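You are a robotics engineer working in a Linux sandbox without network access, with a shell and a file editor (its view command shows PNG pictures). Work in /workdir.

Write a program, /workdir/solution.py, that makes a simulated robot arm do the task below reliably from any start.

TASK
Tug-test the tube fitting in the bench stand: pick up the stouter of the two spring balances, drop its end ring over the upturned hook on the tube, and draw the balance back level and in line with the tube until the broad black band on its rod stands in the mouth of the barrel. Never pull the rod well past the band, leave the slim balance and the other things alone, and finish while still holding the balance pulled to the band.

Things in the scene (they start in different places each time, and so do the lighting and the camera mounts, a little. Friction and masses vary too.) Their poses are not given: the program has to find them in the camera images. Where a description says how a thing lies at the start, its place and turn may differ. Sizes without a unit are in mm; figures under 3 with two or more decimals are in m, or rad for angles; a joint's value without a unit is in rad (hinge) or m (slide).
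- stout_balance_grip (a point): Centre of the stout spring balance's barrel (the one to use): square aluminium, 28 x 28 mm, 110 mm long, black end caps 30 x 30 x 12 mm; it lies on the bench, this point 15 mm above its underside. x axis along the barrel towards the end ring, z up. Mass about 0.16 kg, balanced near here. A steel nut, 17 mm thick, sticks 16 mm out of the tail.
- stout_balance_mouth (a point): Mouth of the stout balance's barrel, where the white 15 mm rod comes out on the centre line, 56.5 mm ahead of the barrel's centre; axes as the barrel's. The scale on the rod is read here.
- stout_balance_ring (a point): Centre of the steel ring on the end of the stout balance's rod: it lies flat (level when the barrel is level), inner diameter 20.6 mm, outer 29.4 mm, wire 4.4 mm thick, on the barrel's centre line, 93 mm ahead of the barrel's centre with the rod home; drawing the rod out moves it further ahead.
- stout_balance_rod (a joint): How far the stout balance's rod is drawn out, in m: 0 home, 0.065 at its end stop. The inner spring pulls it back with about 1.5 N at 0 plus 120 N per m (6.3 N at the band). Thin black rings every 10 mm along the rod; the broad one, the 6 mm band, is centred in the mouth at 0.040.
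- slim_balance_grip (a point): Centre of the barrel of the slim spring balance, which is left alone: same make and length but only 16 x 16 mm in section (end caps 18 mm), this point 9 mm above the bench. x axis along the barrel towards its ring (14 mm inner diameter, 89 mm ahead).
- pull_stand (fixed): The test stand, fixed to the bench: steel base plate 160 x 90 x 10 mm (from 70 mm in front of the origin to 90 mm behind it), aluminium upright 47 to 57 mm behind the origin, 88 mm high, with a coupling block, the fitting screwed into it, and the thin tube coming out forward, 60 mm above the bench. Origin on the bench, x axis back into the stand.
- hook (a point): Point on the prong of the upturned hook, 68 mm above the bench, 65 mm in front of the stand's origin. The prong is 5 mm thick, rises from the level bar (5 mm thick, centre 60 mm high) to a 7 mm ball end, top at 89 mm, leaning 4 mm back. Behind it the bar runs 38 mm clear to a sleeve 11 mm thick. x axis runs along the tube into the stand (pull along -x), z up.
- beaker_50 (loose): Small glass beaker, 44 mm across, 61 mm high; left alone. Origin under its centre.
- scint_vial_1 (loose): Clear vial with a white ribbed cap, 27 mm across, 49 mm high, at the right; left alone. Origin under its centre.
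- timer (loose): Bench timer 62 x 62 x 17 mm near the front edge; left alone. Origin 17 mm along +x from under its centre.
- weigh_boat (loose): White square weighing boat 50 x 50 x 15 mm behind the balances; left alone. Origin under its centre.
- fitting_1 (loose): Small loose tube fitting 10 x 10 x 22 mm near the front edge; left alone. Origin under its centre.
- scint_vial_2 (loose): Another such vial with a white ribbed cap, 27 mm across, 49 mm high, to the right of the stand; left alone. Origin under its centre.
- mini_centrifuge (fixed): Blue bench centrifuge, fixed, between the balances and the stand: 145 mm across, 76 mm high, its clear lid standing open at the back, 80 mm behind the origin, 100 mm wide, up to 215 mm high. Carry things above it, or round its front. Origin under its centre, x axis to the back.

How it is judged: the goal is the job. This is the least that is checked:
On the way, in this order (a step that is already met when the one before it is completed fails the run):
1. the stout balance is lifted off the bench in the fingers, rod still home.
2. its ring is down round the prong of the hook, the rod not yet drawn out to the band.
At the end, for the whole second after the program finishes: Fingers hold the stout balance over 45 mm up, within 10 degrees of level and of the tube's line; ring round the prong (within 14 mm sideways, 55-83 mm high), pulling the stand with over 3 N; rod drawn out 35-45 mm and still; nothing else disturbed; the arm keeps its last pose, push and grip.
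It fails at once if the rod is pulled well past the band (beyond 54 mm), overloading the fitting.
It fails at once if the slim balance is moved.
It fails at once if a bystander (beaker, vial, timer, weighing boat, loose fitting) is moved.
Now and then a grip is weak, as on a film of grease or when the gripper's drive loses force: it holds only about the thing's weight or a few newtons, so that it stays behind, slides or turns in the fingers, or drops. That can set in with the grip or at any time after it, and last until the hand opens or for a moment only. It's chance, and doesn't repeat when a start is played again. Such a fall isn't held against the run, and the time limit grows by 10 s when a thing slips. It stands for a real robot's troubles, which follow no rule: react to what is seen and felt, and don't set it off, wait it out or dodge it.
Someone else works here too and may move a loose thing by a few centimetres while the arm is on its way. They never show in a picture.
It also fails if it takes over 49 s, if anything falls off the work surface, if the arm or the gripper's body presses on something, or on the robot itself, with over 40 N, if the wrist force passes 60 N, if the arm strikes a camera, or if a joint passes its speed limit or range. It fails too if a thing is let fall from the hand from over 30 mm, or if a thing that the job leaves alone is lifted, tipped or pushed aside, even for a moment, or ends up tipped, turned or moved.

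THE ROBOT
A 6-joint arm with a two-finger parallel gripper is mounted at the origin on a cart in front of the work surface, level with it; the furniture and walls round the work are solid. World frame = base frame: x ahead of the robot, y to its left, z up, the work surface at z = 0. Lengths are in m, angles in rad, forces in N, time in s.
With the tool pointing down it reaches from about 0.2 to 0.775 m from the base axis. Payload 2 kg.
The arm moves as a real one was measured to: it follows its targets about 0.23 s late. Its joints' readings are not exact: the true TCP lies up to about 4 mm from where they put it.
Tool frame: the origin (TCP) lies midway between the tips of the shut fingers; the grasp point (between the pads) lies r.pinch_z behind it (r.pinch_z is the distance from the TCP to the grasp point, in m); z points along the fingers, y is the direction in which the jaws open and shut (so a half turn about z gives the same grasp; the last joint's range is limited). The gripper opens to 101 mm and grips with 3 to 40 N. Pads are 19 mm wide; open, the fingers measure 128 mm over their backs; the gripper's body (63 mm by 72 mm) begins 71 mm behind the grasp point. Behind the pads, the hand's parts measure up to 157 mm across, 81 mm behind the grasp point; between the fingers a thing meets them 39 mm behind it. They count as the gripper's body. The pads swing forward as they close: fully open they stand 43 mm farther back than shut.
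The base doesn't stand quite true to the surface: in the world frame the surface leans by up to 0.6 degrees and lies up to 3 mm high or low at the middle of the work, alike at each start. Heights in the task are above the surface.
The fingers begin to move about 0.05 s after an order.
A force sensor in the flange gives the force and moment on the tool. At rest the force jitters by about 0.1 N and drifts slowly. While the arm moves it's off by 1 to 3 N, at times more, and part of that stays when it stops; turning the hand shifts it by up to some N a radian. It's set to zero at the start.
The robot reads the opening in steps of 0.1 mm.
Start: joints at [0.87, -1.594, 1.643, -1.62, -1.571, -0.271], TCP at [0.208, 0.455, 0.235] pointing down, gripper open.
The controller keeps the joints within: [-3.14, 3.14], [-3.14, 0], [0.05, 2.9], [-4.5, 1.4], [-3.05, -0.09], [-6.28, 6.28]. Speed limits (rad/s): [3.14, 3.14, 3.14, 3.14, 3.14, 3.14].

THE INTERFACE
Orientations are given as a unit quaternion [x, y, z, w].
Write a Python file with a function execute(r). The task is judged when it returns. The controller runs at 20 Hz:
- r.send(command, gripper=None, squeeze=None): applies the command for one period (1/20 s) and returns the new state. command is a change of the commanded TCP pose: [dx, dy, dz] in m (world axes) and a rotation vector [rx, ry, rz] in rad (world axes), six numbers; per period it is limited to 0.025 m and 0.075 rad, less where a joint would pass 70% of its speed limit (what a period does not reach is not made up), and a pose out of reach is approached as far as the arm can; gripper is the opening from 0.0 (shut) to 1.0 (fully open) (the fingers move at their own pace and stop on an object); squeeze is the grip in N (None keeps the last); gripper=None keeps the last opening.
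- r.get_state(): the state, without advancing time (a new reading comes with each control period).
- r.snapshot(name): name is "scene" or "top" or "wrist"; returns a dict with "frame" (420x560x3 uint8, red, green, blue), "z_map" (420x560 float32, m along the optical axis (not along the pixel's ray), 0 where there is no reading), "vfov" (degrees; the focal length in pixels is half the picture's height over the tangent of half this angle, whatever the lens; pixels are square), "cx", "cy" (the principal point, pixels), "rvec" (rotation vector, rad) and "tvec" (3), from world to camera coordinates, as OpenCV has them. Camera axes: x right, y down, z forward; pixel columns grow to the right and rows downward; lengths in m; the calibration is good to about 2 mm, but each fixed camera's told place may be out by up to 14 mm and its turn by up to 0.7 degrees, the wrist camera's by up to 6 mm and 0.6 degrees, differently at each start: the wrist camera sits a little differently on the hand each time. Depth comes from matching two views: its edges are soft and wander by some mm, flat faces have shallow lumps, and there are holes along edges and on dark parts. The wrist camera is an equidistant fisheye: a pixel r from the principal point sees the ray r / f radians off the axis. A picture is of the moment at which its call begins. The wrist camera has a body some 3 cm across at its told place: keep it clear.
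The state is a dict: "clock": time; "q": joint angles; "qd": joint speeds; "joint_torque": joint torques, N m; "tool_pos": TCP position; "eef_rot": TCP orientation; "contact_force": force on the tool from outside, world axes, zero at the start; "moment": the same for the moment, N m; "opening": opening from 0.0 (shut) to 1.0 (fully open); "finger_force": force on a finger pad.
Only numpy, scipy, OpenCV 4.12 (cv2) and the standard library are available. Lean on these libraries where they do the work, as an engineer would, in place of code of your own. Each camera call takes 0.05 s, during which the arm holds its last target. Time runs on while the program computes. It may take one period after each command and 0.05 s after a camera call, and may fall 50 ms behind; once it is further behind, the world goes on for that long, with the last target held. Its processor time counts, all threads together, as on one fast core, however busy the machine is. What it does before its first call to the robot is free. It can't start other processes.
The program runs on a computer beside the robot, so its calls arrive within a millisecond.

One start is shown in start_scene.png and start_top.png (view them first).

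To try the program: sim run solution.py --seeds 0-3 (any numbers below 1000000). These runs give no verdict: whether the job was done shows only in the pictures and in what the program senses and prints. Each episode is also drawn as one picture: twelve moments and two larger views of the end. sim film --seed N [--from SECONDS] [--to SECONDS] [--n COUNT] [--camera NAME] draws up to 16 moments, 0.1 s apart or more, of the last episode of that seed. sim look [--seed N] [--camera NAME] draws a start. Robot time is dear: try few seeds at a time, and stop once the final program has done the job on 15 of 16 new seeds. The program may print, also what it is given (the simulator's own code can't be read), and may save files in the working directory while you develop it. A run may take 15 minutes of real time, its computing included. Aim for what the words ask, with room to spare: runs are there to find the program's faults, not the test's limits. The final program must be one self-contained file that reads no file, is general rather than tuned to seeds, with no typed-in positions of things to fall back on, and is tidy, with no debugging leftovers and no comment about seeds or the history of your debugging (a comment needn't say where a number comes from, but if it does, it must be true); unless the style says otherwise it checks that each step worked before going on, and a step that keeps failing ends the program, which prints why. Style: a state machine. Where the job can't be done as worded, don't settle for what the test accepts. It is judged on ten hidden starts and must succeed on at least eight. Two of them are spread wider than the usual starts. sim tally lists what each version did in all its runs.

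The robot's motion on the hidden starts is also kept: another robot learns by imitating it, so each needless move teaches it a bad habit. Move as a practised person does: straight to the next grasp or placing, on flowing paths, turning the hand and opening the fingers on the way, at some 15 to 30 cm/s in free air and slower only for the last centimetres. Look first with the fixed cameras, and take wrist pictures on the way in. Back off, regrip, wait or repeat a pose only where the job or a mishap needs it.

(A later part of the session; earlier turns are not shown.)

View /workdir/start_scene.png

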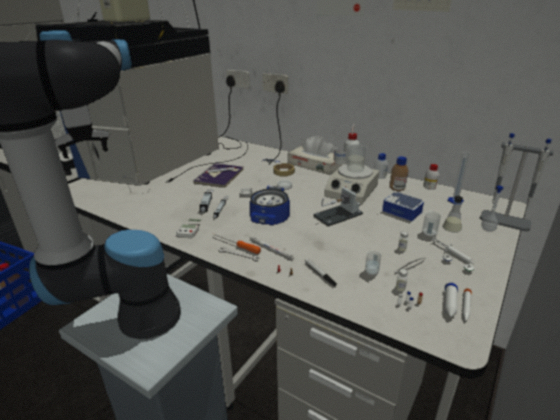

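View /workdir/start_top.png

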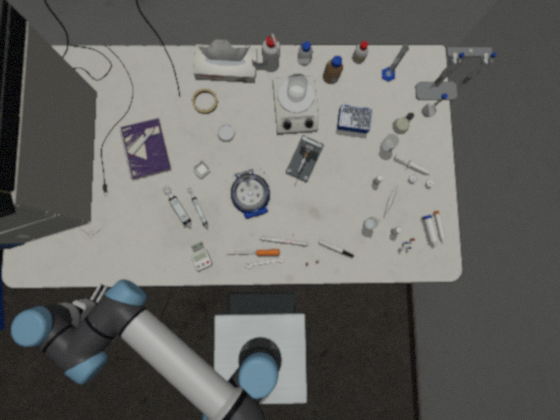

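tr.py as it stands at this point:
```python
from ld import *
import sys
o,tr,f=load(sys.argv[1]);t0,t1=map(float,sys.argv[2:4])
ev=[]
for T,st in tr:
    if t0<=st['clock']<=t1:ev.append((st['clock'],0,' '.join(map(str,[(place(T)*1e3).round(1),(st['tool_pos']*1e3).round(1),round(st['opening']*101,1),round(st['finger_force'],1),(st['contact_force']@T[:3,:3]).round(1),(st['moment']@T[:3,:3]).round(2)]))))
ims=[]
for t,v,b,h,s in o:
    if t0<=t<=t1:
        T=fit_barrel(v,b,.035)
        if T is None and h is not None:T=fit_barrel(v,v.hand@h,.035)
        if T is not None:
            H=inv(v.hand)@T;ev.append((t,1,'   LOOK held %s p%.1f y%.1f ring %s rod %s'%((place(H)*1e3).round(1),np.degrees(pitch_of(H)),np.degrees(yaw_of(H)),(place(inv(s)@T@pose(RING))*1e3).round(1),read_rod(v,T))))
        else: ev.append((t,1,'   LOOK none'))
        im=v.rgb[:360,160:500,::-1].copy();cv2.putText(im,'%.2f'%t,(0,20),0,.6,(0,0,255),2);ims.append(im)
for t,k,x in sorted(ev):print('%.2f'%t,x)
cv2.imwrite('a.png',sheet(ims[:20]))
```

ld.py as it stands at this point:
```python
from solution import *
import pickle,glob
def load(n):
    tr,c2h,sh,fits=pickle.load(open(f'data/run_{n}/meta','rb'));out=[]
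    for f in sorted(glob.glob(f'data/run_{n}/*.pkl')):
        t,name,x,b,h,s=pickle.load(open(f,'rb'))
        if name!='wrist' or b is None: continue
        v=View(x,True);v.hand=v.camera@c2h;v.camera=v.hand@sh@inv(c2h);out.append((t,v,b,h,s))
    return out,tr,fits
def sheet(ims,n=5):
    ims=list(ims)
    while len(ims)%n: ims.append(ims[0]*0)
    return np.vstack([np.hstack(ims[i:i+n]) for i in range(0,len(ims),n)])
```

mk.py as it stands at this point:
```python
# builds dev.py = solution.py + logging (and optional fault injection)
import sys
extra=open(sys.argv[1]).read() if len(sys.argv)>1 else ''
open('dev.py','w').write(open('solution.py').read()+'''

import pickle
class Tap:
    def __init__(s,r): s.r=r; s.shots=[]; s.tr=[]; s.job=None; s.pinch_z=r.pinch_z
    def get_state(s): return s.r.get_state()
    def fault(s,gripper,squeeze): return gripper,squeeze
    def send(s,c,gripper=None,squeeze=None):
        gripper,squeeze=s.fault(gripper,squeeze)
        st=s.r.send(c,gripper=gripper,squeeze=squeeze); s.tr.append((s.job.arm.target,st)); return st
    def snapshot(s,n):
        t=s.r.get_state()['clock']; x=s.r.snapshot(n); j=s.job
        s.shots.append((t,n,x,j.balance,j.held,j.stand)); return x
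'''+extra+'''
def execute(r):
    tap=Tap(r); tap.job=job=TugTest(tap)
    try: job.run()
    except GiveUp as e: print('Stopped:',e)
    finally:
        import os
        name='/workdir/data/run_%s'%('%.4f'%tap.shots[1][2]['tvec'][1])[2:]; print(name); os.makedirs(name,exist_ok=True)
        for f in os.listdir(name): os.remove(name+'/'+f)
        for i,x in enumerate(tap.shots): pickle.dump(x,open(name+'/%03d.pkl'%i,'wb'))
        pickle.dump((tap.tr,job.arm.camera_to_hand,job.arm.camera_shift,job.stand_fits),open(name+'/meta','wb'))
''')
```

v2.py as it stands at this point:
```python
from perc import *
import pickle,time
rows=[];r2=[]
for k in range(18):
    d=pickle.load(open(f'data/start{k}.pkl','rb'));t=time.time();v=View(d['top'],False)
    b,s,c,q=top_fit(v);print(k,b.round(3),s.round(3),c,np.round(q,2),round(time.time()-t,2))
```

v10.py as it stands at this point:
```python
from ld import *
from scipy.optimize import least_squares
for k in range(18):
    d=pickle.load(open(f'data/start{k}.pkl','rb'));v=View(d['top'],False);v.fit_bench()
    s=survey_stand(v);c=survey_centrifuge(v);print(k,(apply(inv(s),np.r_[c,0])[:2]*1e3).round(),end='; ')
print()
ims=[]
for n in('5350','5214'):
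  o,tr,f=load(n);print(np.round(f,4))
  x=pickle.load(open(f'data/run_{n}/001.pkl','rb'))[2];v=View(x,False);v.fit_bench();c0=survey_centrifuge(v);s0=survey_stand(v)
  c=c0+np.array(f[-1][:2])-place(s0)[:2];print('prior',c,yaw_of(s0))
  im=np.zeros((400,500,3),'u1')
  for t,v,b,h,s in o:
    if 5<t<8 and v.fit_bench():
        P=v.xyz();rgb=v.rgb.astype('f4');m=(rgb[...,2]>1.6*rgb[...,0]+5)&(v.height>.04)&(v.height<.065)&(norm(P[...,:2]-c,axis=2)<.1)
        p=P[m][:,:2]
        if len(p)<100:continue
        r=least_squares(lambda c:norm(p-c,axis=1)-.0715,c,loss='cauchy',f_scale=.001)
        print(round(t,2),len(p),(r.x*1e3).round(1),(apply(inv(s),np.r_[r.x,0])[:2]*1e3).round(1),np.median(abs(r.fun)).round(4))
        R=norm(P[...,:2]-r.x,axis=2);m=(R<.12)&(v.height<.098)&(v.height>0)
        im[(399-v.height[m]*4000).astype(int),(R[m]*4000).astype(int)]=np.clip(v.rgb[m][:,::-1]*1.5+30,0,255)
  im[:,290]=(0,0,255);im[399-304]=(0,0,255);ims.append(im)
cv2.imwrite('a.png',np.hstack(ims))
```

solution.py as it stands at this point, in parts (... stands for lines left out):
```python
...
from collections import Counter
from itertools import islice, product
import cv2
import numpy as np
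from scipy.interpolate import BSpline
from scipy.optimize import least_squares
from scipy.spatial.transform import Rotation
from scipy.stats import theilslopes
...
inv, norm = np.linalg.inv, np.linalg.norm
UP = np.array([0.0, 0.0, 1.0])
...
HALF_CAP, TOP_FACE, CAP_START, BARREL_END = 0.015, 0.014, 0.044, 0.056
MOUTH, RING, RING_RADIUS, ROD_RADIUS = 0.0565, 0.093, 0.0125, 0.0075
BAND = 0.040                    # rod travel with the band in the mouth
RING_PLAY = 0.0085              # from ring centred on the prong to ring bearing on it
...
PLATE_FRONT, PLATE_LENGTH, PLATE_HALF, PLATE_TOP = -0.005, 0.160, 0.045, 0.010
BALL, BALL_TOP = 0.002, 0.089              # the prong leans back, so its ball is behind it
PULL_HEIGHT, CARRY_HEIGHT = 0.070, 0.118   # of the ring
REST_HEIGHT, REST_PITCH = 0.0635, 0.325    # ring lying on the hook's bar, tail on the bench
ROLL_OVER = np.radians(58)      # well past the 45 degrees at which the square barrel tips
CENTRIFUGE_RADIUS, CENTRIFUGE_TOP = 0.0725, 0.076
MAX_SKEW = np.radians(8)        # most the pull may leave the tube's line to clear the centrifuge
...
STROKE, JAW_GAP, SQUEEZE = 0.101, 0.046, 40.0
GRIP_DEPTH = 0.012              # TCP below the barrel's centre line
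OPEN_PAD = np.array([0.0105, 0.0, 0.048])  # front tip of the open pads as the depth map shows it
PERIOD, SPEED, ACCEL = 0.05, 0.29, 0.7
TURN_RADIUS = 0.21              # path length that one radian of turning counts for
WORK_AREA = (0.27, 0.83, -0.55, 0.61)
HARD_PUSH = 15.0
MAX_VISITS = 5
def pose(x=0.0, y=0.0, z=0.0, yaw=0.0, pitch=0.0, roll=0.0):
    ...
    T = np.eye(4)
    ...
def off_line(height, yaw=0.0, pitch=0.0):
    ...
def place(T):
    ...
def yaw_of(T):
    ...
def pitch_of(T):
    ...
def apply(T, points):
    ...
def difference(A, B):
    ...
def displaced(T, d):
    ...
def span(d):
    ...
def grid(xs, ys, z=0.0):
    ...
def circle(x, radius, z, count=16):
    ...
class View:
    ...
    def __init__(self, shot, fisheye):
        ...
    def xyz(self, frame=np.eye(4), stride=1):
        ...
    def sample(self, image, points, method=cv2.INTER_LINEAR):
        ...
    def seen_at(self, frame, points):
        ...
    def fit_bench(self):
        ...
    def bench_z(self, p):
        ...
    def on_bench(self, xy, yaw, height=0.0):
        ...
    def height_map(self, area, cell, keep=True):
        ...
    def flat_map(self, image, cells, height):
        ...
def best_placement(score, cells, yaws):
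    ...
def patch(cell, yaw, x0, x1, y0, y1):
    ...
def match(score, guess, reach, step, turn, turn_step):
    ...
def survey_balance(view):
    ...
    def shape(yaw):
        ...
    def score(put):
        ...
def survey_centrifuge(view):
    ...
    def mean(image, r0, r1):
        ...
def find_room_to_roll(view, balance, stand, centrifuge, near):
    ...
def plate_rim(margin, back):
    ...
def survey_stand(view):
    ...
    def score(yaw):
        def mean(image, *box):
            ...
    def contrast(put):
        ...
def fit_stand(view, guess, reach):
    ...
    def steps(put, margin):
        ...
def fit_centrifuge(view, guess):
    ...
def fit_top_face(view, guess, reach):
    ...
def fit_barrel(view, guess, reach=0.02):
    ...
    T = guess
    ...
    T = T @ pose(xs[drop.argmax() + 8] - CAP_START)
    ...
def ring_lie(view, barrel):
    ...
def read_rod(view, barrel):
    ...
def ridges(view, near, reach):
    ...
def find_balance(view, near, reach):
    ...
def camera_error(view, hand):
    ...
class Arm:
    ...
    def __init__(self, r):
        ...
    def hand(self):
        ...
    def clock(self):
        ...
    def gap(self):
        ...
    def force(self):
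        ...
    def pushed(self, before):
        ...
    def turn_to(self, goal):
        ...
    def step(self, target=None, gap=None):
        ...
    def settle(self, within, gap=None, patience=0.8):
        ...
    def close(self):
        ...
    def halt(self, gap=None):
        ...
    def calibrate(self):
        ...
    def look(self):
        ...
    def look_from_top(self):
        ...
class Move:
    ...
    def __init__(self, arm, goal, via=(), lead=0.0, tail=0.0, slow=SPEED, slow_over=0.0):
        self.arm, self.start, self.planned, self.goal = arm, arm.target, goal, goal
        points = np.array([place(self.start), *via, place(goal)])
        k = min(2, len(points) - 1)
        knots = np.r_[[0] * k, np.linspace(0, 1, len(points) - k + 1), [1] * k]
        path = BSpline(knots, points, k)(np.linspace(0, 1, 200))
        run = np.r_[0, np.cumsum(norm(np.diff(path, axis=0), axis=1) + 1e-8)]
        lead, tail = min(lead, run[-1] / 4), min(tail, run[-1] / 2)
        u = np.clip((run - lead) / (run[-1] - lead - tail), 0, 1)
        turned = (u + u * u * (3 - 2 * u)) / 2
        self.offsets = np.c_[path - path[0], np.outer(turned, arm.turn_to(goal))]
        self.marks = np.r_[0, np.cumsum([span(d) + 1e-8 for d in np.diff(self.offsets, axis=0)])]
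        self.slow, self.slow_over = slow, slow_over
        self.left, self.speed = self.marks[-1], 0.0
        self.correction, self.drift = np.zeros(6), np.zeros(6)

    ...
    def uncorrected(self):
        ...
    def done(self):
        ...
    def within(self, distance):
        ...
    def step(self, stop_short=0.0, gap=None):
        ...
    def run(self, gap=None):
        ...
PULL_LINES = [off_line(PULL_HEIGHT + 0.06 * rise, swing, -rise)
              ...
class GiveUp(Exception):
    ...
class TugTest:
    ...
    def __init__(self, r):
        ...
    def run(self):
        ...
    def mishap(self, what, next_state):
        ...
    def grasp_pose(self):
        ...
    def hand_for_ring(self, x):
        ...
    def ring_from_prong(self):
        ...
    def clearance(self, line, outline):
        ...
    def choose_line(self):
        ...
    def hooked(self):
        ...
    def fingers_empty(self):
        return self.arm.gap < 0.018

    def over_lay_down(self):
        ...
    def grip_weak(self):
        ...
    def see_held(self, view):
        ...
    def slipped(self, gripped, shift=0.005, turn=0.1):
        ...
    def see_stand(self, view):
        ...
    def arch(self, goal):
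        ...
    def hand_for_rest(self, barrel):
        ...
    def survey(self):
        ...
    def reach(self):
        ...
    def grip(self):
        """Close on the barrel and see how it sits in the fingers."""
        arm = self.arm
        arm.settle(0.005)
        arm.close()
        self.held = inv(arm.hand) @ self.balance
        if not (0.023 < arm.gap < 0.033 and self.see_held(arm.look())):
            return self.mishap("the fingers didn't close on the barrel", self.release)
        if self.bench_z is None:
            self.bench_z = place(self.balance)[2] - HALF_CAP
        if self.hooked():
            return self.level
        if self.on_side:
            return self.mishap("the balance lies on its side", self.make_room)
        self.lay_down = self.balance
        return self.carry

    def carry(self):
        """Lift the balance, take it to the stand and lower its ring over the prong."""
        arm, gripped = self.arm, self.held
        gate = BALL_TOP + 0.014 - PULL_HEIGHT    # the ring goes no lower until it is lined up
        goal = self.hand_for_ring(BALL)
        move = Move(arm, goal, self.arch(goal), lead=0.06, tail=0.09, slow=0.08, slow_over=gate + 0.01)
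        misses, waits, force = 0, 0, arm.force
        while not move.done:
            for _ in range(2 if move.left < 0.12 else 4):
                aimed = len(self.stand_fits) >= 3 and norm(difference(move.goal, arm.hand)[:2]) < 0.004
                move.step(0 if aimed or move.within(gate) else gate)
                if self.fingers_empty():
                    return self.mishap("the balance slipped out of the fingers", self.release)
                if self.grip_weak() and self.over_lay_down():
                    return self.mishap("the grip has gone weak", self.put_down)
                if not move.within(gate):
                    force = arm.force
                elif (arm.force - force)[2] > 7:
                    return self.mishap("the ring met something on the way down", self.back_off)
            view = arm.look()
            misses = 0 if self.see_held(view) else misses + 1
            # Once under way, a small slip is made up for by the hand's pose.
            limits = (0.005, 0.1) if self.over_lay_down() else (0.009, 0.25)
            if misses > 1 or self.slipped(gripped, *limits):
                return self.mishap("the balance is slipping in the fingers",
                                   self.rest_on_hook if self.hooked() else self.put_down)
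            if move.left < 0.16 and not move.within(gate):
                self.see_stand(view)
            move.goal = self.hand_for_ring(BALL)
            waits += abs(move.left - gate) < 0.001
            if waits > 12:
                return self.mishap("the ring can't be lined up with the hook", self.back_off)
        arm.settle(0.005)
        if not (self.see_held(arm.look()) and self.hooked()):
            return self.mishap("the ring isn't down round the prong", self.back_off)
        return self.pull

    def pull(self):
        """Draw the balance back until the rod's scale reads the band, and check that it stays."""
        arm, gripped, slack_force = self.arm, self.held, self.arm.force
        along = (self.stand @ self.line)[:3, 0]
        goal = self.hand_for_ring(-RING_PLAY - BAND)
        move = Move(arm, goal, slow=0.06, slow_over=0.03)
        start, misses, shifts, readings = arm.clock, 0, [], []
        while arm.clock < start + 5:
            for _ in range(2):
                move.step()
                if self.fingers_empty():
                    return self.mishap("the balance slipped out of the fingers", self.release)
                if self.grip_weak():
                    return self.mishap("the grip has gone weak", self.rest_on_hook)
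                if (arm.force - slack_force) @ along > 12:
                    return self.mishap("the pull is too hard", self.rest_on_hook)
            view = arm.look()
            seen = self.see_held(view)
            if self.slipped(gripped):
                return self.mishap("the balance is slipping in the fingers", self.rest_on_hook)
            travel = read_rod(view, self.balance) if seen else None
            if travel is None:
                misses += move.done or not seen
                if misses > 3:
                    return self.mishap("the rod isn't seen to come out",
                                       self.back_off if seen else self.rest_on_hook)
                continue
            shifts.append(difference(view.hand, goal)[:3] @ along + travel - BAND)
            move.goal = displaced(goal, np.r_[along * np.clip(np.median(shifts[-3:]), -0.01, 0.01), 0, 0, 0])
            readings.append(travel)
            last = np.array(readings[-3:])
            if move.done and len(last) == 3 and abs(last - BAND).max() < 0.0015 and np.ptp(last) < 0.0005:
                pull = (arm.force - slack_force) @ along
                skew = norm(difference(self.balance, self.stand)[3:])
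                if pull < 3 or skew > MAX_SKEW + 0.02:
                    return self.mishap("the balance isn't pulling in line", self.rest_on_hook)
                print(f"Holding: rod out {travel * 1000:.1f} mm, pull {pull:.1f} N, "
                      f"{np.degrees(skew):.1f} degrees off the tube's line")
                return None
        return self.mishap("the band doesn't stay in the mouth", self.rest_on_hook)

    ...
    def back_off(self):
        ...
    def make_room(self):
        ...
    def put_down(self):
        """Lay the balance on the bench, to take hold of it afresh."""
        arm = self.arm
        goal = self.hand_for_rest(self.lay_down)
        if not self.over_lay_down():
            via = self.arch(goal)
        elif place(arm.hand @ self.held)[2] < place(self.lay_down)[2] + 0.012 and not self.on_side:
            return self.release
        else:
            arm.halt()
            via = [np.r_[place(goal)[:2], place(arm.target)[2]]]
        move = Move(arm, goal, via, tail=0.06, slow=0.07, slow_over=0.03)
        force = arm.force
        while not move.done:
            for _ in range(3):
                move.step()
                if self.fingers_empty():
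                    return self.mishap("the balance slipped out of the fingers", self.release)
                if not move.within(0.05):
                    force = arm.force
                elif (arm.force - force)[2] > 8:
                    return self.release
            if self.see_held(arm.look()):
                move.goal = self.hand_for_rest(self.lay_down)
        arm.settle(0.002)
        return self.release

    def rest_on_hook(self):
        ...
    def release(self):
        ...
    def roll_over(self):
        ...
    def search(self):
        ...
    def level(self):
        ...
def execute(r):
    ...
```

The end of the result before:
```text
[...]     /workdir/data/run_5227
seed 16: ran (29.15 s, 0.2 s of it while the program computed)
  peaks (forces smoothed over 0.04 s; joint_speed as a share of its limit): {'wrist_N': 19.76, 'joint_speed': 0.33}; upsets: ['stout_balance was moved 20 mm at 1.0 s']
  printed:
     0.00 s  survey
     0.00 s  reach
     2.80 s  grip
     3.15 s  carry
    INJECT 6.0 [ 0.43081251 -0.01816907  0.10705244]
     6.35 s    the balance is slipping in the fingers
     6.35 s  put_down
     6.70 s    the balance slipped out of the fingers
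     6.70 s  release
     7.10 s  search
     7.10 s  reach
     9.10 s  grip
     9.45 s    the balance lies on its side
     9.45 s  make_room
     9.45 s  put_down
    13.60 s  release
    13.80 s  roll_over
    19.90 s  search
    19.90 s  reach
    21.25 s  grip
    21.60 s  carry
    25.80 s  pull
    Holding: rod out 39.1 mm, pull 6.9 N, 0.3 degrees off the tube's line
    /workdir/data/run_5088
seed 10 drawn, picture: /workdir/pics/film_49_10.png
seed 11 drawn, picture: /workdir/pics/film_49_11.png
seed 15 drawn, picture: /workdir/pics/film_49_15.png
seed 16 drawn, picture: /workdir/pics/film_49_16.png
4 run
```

```bash
cd /workdir; python3 tr.py 5227 11.3 15.2 | cut -c1-120 | awk 'NR%2==0 || /LOOK/'; python3 - <<'E'
from ld import *
tr=pickle.load(open('data/run_5227/meta','rb'))[0]
print([(round(s['clock'],2),s['contact_force'].round()) for T,s in tr if norm(s['contact_force'])>14])
E
```

View /workdir/pics/film_49_15.png

```text
11.36 [506.8 200.   81.7] [504.9 192.8  99.7] 28.6 35.6 [ 1.3 -1.9 -1.4] [ 0.14  0.01 -0.07]
11.41    LOOK held [ 3.3 -0.2 11.2] p-1.0 y-6.2 ring [-241.4  292.6  106. ] rod None
11.56 [506.8 200.   60.9] [506.4 198.6  83.7] 28.6 35.6 [ 1.4 -0.6  0. ] [ 0.07  0.   -0.05]
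11.61    LOOK held [ 3.3 -0.4 11.1] p-0.9 y-6.1 ring [-247.7  308.2   88.7] rod None
11.76 [506.8 200.   41.5] [506.7 199.8  63.6] 28.6 35.6 [ 1.3 -1.9 -0. ] [ 0.05  0.02 -0.06]
11.81    LOOK held [ 3.3 -0.4 11.2] p-1.0 y-5.9 ring [-251.   314.3   68.2] rod None
11.96 [506.7 200.   29.9] [506.7 199.9  45.1] 28.6 35.6 [-0.  -1.4 -1.2] [ 0.04  0.02 -0.05]
12.01    LOOK held [ 3.2 -0.4 11.2] p-1.1 y-5.9 ring [-251.9  315.4   50.8] rod None
12.16 [506.8 200.   19.4] [506.6 200.   32. ] 28.6 35.6 [ 1.  -1.9 -1.5] [ 0.05  0.03 -0.05]
12.21    LOOK held [ 3.4 -0.5 11.2] p-1.1 y-6.0 ring [-251.8  315.7   38.6] rod None
12.36 [506.8 200.    8.9] [506.6 200.   21. ] 28.6 35.6 [ 0.6 -1.3 -0.8] [ 0.04  0.03 -0.04]
12.41    LOOK held [ 3.4 -0.5 11.1] p-0.9 y-5.9 ring [-251.9  315.8   28. ] rod None
12.56 [506.8 200.    6.7] [506.7 200.   11.2] 28.6 35.6 [ 1.2 -1.4 -0.8] [ 0.04  0.02 -0.06]
12.61    LOOK held [ 3.3 -0.4 11.1] p-1.0 y-5.9 ring [-252.1  315.8   19.1] rod None
12.76 [506.6 200.    7.9] [506.6 200.    7.4] 28.6 35.6 [ 1.2 -1.6 -1.6] [ 0.06  0.02 -0.05]
12.86 [506.6 200.    7.9] [506.7 200.    7.3] 39.9 0.0 [ 0.9 -1.6  0.5] [ 0.04  0.02 -0.06]
12.91    LOOK held [3.2 0.3 8.9] p-0.1 y-7.8 ring [-250.9  313.7   16.2] rod None
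13.06 [507.4 200.    7.1] [506.7 200.    7.7] 46.0 0.0 [ 0.8 -1.5  0.8] [ 0.03  0.01 -0.06]
13.16 [508.2 200.1   6.3] [506.9 200.    7.6] 46.0 0.0 [ 0.9 -1.2  0.9] [ 0.04 -0.   -0.04]
13.26 [508.9 200.2   5.5] [507.4 200.    7. ] 46.0 0.0 [ 1.1 -1.8  0.5] [ 0.04  0.02 -0.07]
13.36 [509.8 200.3   4.6] [508.1 200.1   6.4] 46.0 0.0 [ 0.6 -1.8  0.7] [ 0.04  0.01 -0.05]
13.46 [509.9 200.3   4.4] [508.8 200.2   5.6] 46.0 0.0 [ 0.7 -1.6  0.5] [ 0.06 -0.01 -0.05]
13.56 [509.9 200.3   4.4] [509.4 200.2   5. ] 46.0 0.0 [ 0.6 -1.8 -0.2] [ 0.04 -0.   -0.03]
13.66 [509.9 200.3   4.4] [509.7 200.2   4.6] 46.0 0.0 [ 0.8 -1.7  0.2] [ 0.05 -0.01 -0.05]
13.76 [509.9 200.3   4.4] [509.8 200.3   4.5] 46.0 0.0 [ 0.4 -1.8  0.3] [ 0.05  0.01 -0.05]
13.86 [509.9 200.3   4.4] [509.9 200.3   4.4] 34.6 0.0 [ 0.9 -1.8  0.3] [ 0.04 -0.   -0.06]
13.96 [509.9 200.3   4.4] [510.2 200.3   4.7] 27.0 36.7 [-0.4 -2.   4.3] [-0.04  0.42 -0.03]
14.01    LOOK held [ 0.  -0.3 11.6] p-0.2 y1.3 ring [-251.7  315.5   16. ] rod None
14.16 [510.1 200.2   4.7] [510.1 200.3   4.7] 27.0 36.8 [-0.2 -2.2  4.9] [-0.02  0.39  0.02]
14.26 [510.  200.1   4.9] [510.2 200.3   4.8] 27.0 36.4 [ 0.9 -1.6  2. ] [ 0.11  0.01 -0.1 ]
14.26    LOOK held [ 0.3 -0.3 11.6] p0.1 y1.0 ring [-251.3  315.4   16.3] rod None
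14.36 [510.  200.1   5. ] [510.1 200.2   4.8] 27.0 36.2 [ 1.5 -1.4  0.7] [ 0.08 -0.02 -0.08]
14.46 [510.  200.1   5.2] [510.  200.2   4.8] 27.0 36.0 [ 0.6 -1.3 -0.2] [ 0.07 -0.01 -0.06]
14.46    LOOK held [ 0.2 -0.2 11.6] p0.0 y1.1 ring [-253.1  317.9   16.4] rod None
14.56 [510.  200.1   5.2] [509.9 200.1   4.9] 27.0 35.9 [ 0.2 -1.7 -1.4] [ 0.03  0.02 -0.06]
14.66 [510.  200.    5.7] [509.8 200.1   4.9] 27.0 35.9 [ 0.9 -1.8 -1.7] [ 0.04  0.02 -0.05]
14.66    LOOK held [ 0.2 -0.5 11.6] p-0.0 y1.2 ring [-255.4  321.1   16.5] rod None
14.76 [509.9 200.    6.3] [509.8 200.    5.1] 27.0 35.9 [ 0.5 -2.5 -1.7] [ 0.06  0.01 -0.06]
14.86 [509.7 200.    6.3] [509.8 200.    5.5] 27.0 35.9 [ 1.1 -2.  -1.4] [ 0.04  0.02 -0.05]
14.86    LOOK held [ 0.1 -0.3 11.6] p-0.1 y0.9 ring [-257.6  323.9   16.9] rod None
14.96 [509.7 200.    6.3] [509.7 200.    5.8] 27.0 35.9 [ 1.3 -1.7 -1.4] [ 0.05  0.03 -0.06]
15.06 [509.7 200.    5.8] [509.7 200.    6. ] 32.1 0.0 [ 1.2 -1.6  0.6] [ 0.03  0.01 -0.05]
15.16 [509.7 200.    5.8] [509.8 200.    6. ] 44.8 0.0 [ 0.8 -1.3  0.4] [ 0.04  0.02 -0.05]
15.16    LOOK held [ 0.1 -0.1 10.3] p0.1 y0.5 ring [-257.9  324.3   16.4] rod None
[(4.26, array([-6., -5., 15.])), (4.36, array([-6., -5., 16.])), (9.41, array([-6., -4., 14.])), (9.51, array([-6., -4., 15.])), (10.31, array([-17.,  -6.,  -4.])), (10.36, array([-21.,  -6.,  -5.])), (10.41, array([-25.,  -5.,  -6.])), (10.51, array([-34.,  -2.,  -1.])), (10.56, array([-33., -11.,  -4.])), (10.61, array([-34., -14.,  -9.])), (22.96, array([-5., -3., 16.])), (23.06, array([-4., -3., 17.]))]
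```

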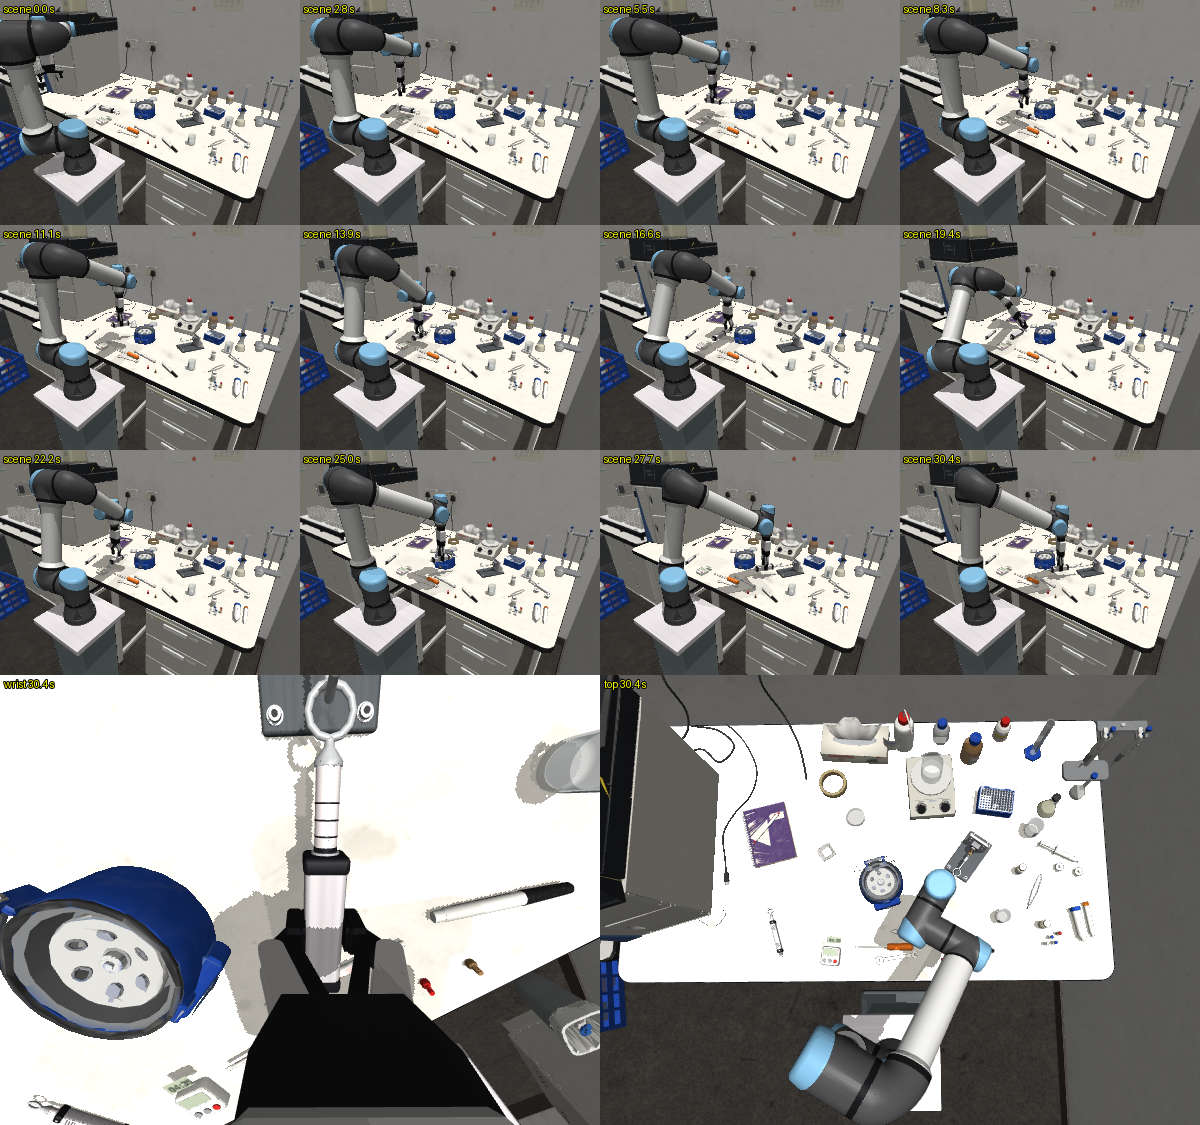

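```bash
cd /workdir; python3 - <<'E'
s=open('solution.py').read()
def rep(a,b):
    global s
    assert s.count(a)==1,a
    s=s.replace(a,b)
rep("min(lead, run[-1] / 4), min(tail, run[-1] / 2)","min(lead, run[-1] * 0.4), min(tail, run[-1] * 0.45)")
rep("self.arch(goal), lead=0.06, tail=0.09, slow=0.08, slow_over=gate + 0.01)","self.arch(goal), lead=0.08, tail=0.09, slow=0.08, slow_over=gate + 0.01)")
rep("via, tail=0.06, slow=0.07","via, lead=0.08, tail=0.09, slow=0.07")
rep("return self.arm.gap < 0.018","return self.arm.gap < 0.012")
rep("""        if self.bench_z is None:
""","""        if self.grip_weak():
            return self.mishap("the grip is weak", self.release)
        if self.bench_z is None:
""")
rep("""                if self.fingers_empty():
                    return self.mishap("the balance slipped out of the fingers", self.release)
                if not move.within(0.05):
                    force = arm.force
                elif (arm.force - force)[2] > 8:
                    return self.release
""","""                if self.fingers_empty():
                    return self.mishap("the balance slipped out of the fingers", self.release)
                if not move.within(0.05):
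                    force = arm.force
                elif (arm.force - force)[2] > 8:    # on the bench already
                    return self.release
""")
open('solution.py','w').write(s)
E
cat > f_hook.py <<'E'
def fault(s,gripper,squeeze):
    j=s.job;st=j.arm.state
    if not hasattr(s,'ph'): s.ph=0; s.n=0; s.mode=int(s.shots[1][2]['tvec'][1]*1e4)%3
    if s.ph==0 and j.held is not None and j.stand_fits:
        x,y,z=j.ring_from_prong()
        if [z<.078 and x<-.04, z<.078 and x<-.012, z<.1][s.mode]: s.ph=1;print('INJECT',s.mode,st['clock'])
    if s.ph==1:
        s.n+=1
        if gripper is not None and gripper>.3: s.ph=2
        elif s.n<4: gripper=.3
        elif s.n==4: gripper=0.
    return gripper,squeeze
Tap.fault=fault
E
python3 mk.py f_hook.py; sim run dev.py --seeds 17-20
```

```text
seed 17: ran (11.4 s, 0.2 s of it while the program computed)
  peaks (forces smoothed over 0.04 s; joint_speed as a share of its limit): {'wrist_N': 17.23, 'joint_speed': 0.42}
  printed:
     0.00 s  survey
     0.00 s  reach
     3.20 s  grip
     3.70 s  carry
    INJECT 2 8.3
     8.75 s    the balance is slipping in the fingers
     8.75 s  rest_on_hook
     9.05 s  release
     9.50 s  search
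    Stopped: the balance lies too near the centrifuge for the fingers
    /workdir/data/run_4977
seed 18: ran (19.95 s, 0.2 s of it while the program computed)
  peaks (forces smoothed over 0.04 s; joint_speed as a share of its limit): {'wrist_N': 12.9, 'joint_speed': 0.45}; upsets: ['stout_balance was moved 35 mm at 1.6 s']
  printed:
     0.00 s  survey
     0.00 s  reach
     3.10 s  grip
     3.50 s  carry
    INJECT 2 7.6
     7.90 s    the balance is slipping in the fingers
     7.90 s  rest_on_hook
     8.30 s  release
     8.75 s  search
     9.30 s  reach
     9.50 s    the balance lies another way round
     9.50 s  reach
    11.95 s    the balance lies another way round
    11.95 s  reach
    15.20 s  grip
    15.70 s  level
    16.65 s  pull
    Holding: rod out 39.5 mm, pull 6.5 N, 0.2 degrees off the tube's line
    /workdir/data/run_5271
seed 19: ran (21.3 s, 0.2 s of it while the program computed)
  peaks (forces smoothed over 0.04 s; joint_speed as a share of its limit): {'wrist_N': 21.61, 'joint_speed': 0.47}
  printed:
     0.00 s  survey
     0.00 s  reach
     3.05 s  grip
     3.55 s  carry
     7.95 s  pull
    INJECT 0 9.15
     9.30 s    the grip has gone weak
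     9.30 s  rest_on_hook
    10.45 s  release
    10.90 s  search
    11.45 s  reach
    13.45 s    the balance lies another way round
    13.45 s  reach
    16.25 s  grip
    16.70 s  level
    18.00 s  pull
    Holding: rod out 39.5 mm, pull 6.3 N, 0.1 degrees off the tube's line
    /workdir/data/run_5371
seed 20: ran (19.1 s, 0.2 s of it while the program computed)
  peaks (forces smoothed over 0.04 s; joint_speed as a share of its limit): {'wrist_N': 17.59, 'joint_speed': 0.44}; upsets: ['stout_balance was moved 26 mm at 1.7 s']
  printed:
     0.00 s  survey
     0.00 s  reach
     2.40 s    the balance lies another way round
     2.40 s  reach
     5.70 s  grip
     6.10 s  carry
    10.60 s  pull
    INJECT 1 11.2
    11.35 s    the grip has gone weak
    11.35 s  rest_on_hook
    11.75 s  release
    12.20 s  search
    12.80 s  reach
    14.35 s  grip
    14.70 s  level
    15.95 s  pull
    Holding: rod out 39.3 mm, pull 6.7 N, 0.3 degrees off the tube's line
    /workdir/data/run_5204
seed 17 drawn, picture: /workdir/pics/film_53_17.png
seed 18 drawn, picture: /workdir/pics/film_53_18.png
seed 19 drawn, picture: /workdir/pics/film_53_19.png
seed 20 drawn, picture: /workdir/pics/film_53_20.png
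4 run
```

```bash
cd /workdir; cat > v16.py <<'E'
from ld import *
import solution as S
om=S.match;sc=[]
def m(*a):
    r=om(*a);sc.append(r[0]);return r
S.match=m
shots=[pickle.load(open(f'data/start{k}.pkl','rb'))['top'] for k in range(18)]+[pickle.load(open(f'data/run_{n}/001.pkl','rb'))[2] for n in('5271','5371','5204')]
ims=[]
for x in shots:
    v=View(x,False);v.fit_bench();sc.clear();b=survey_balance(v);print(round(abs(sc[0]-sc[1]),2),end=' ')
    im=v.sample(v.rgb,apply(b,grid(np.arange(.13,-.13,-.0007),np.arange(.04,-.04,-.0007),.005)))[...,::-1].copy();cv2.putText(im,'%.2f'%abs(sc[0]-sc[1]),(0,365),0,.6,(0,0,255),2);ims.append(im)
cv2.imwrite('b.png',sheet(ims,11))
E
python3 v16.py; python3 tr.py 5204 1 2.6 | grep LOOK
```

View /workdir/b.png

View /workdir/a.png

```text
0.23 0.56 0.47 0.59 0.52 0.57 0.34 0.42 0.5 0.63 0.45 0.17 0.39 0.48 0.08 0.55 0.56 0.22 0.54 0.44 0.13 2.40    LOOK none
```

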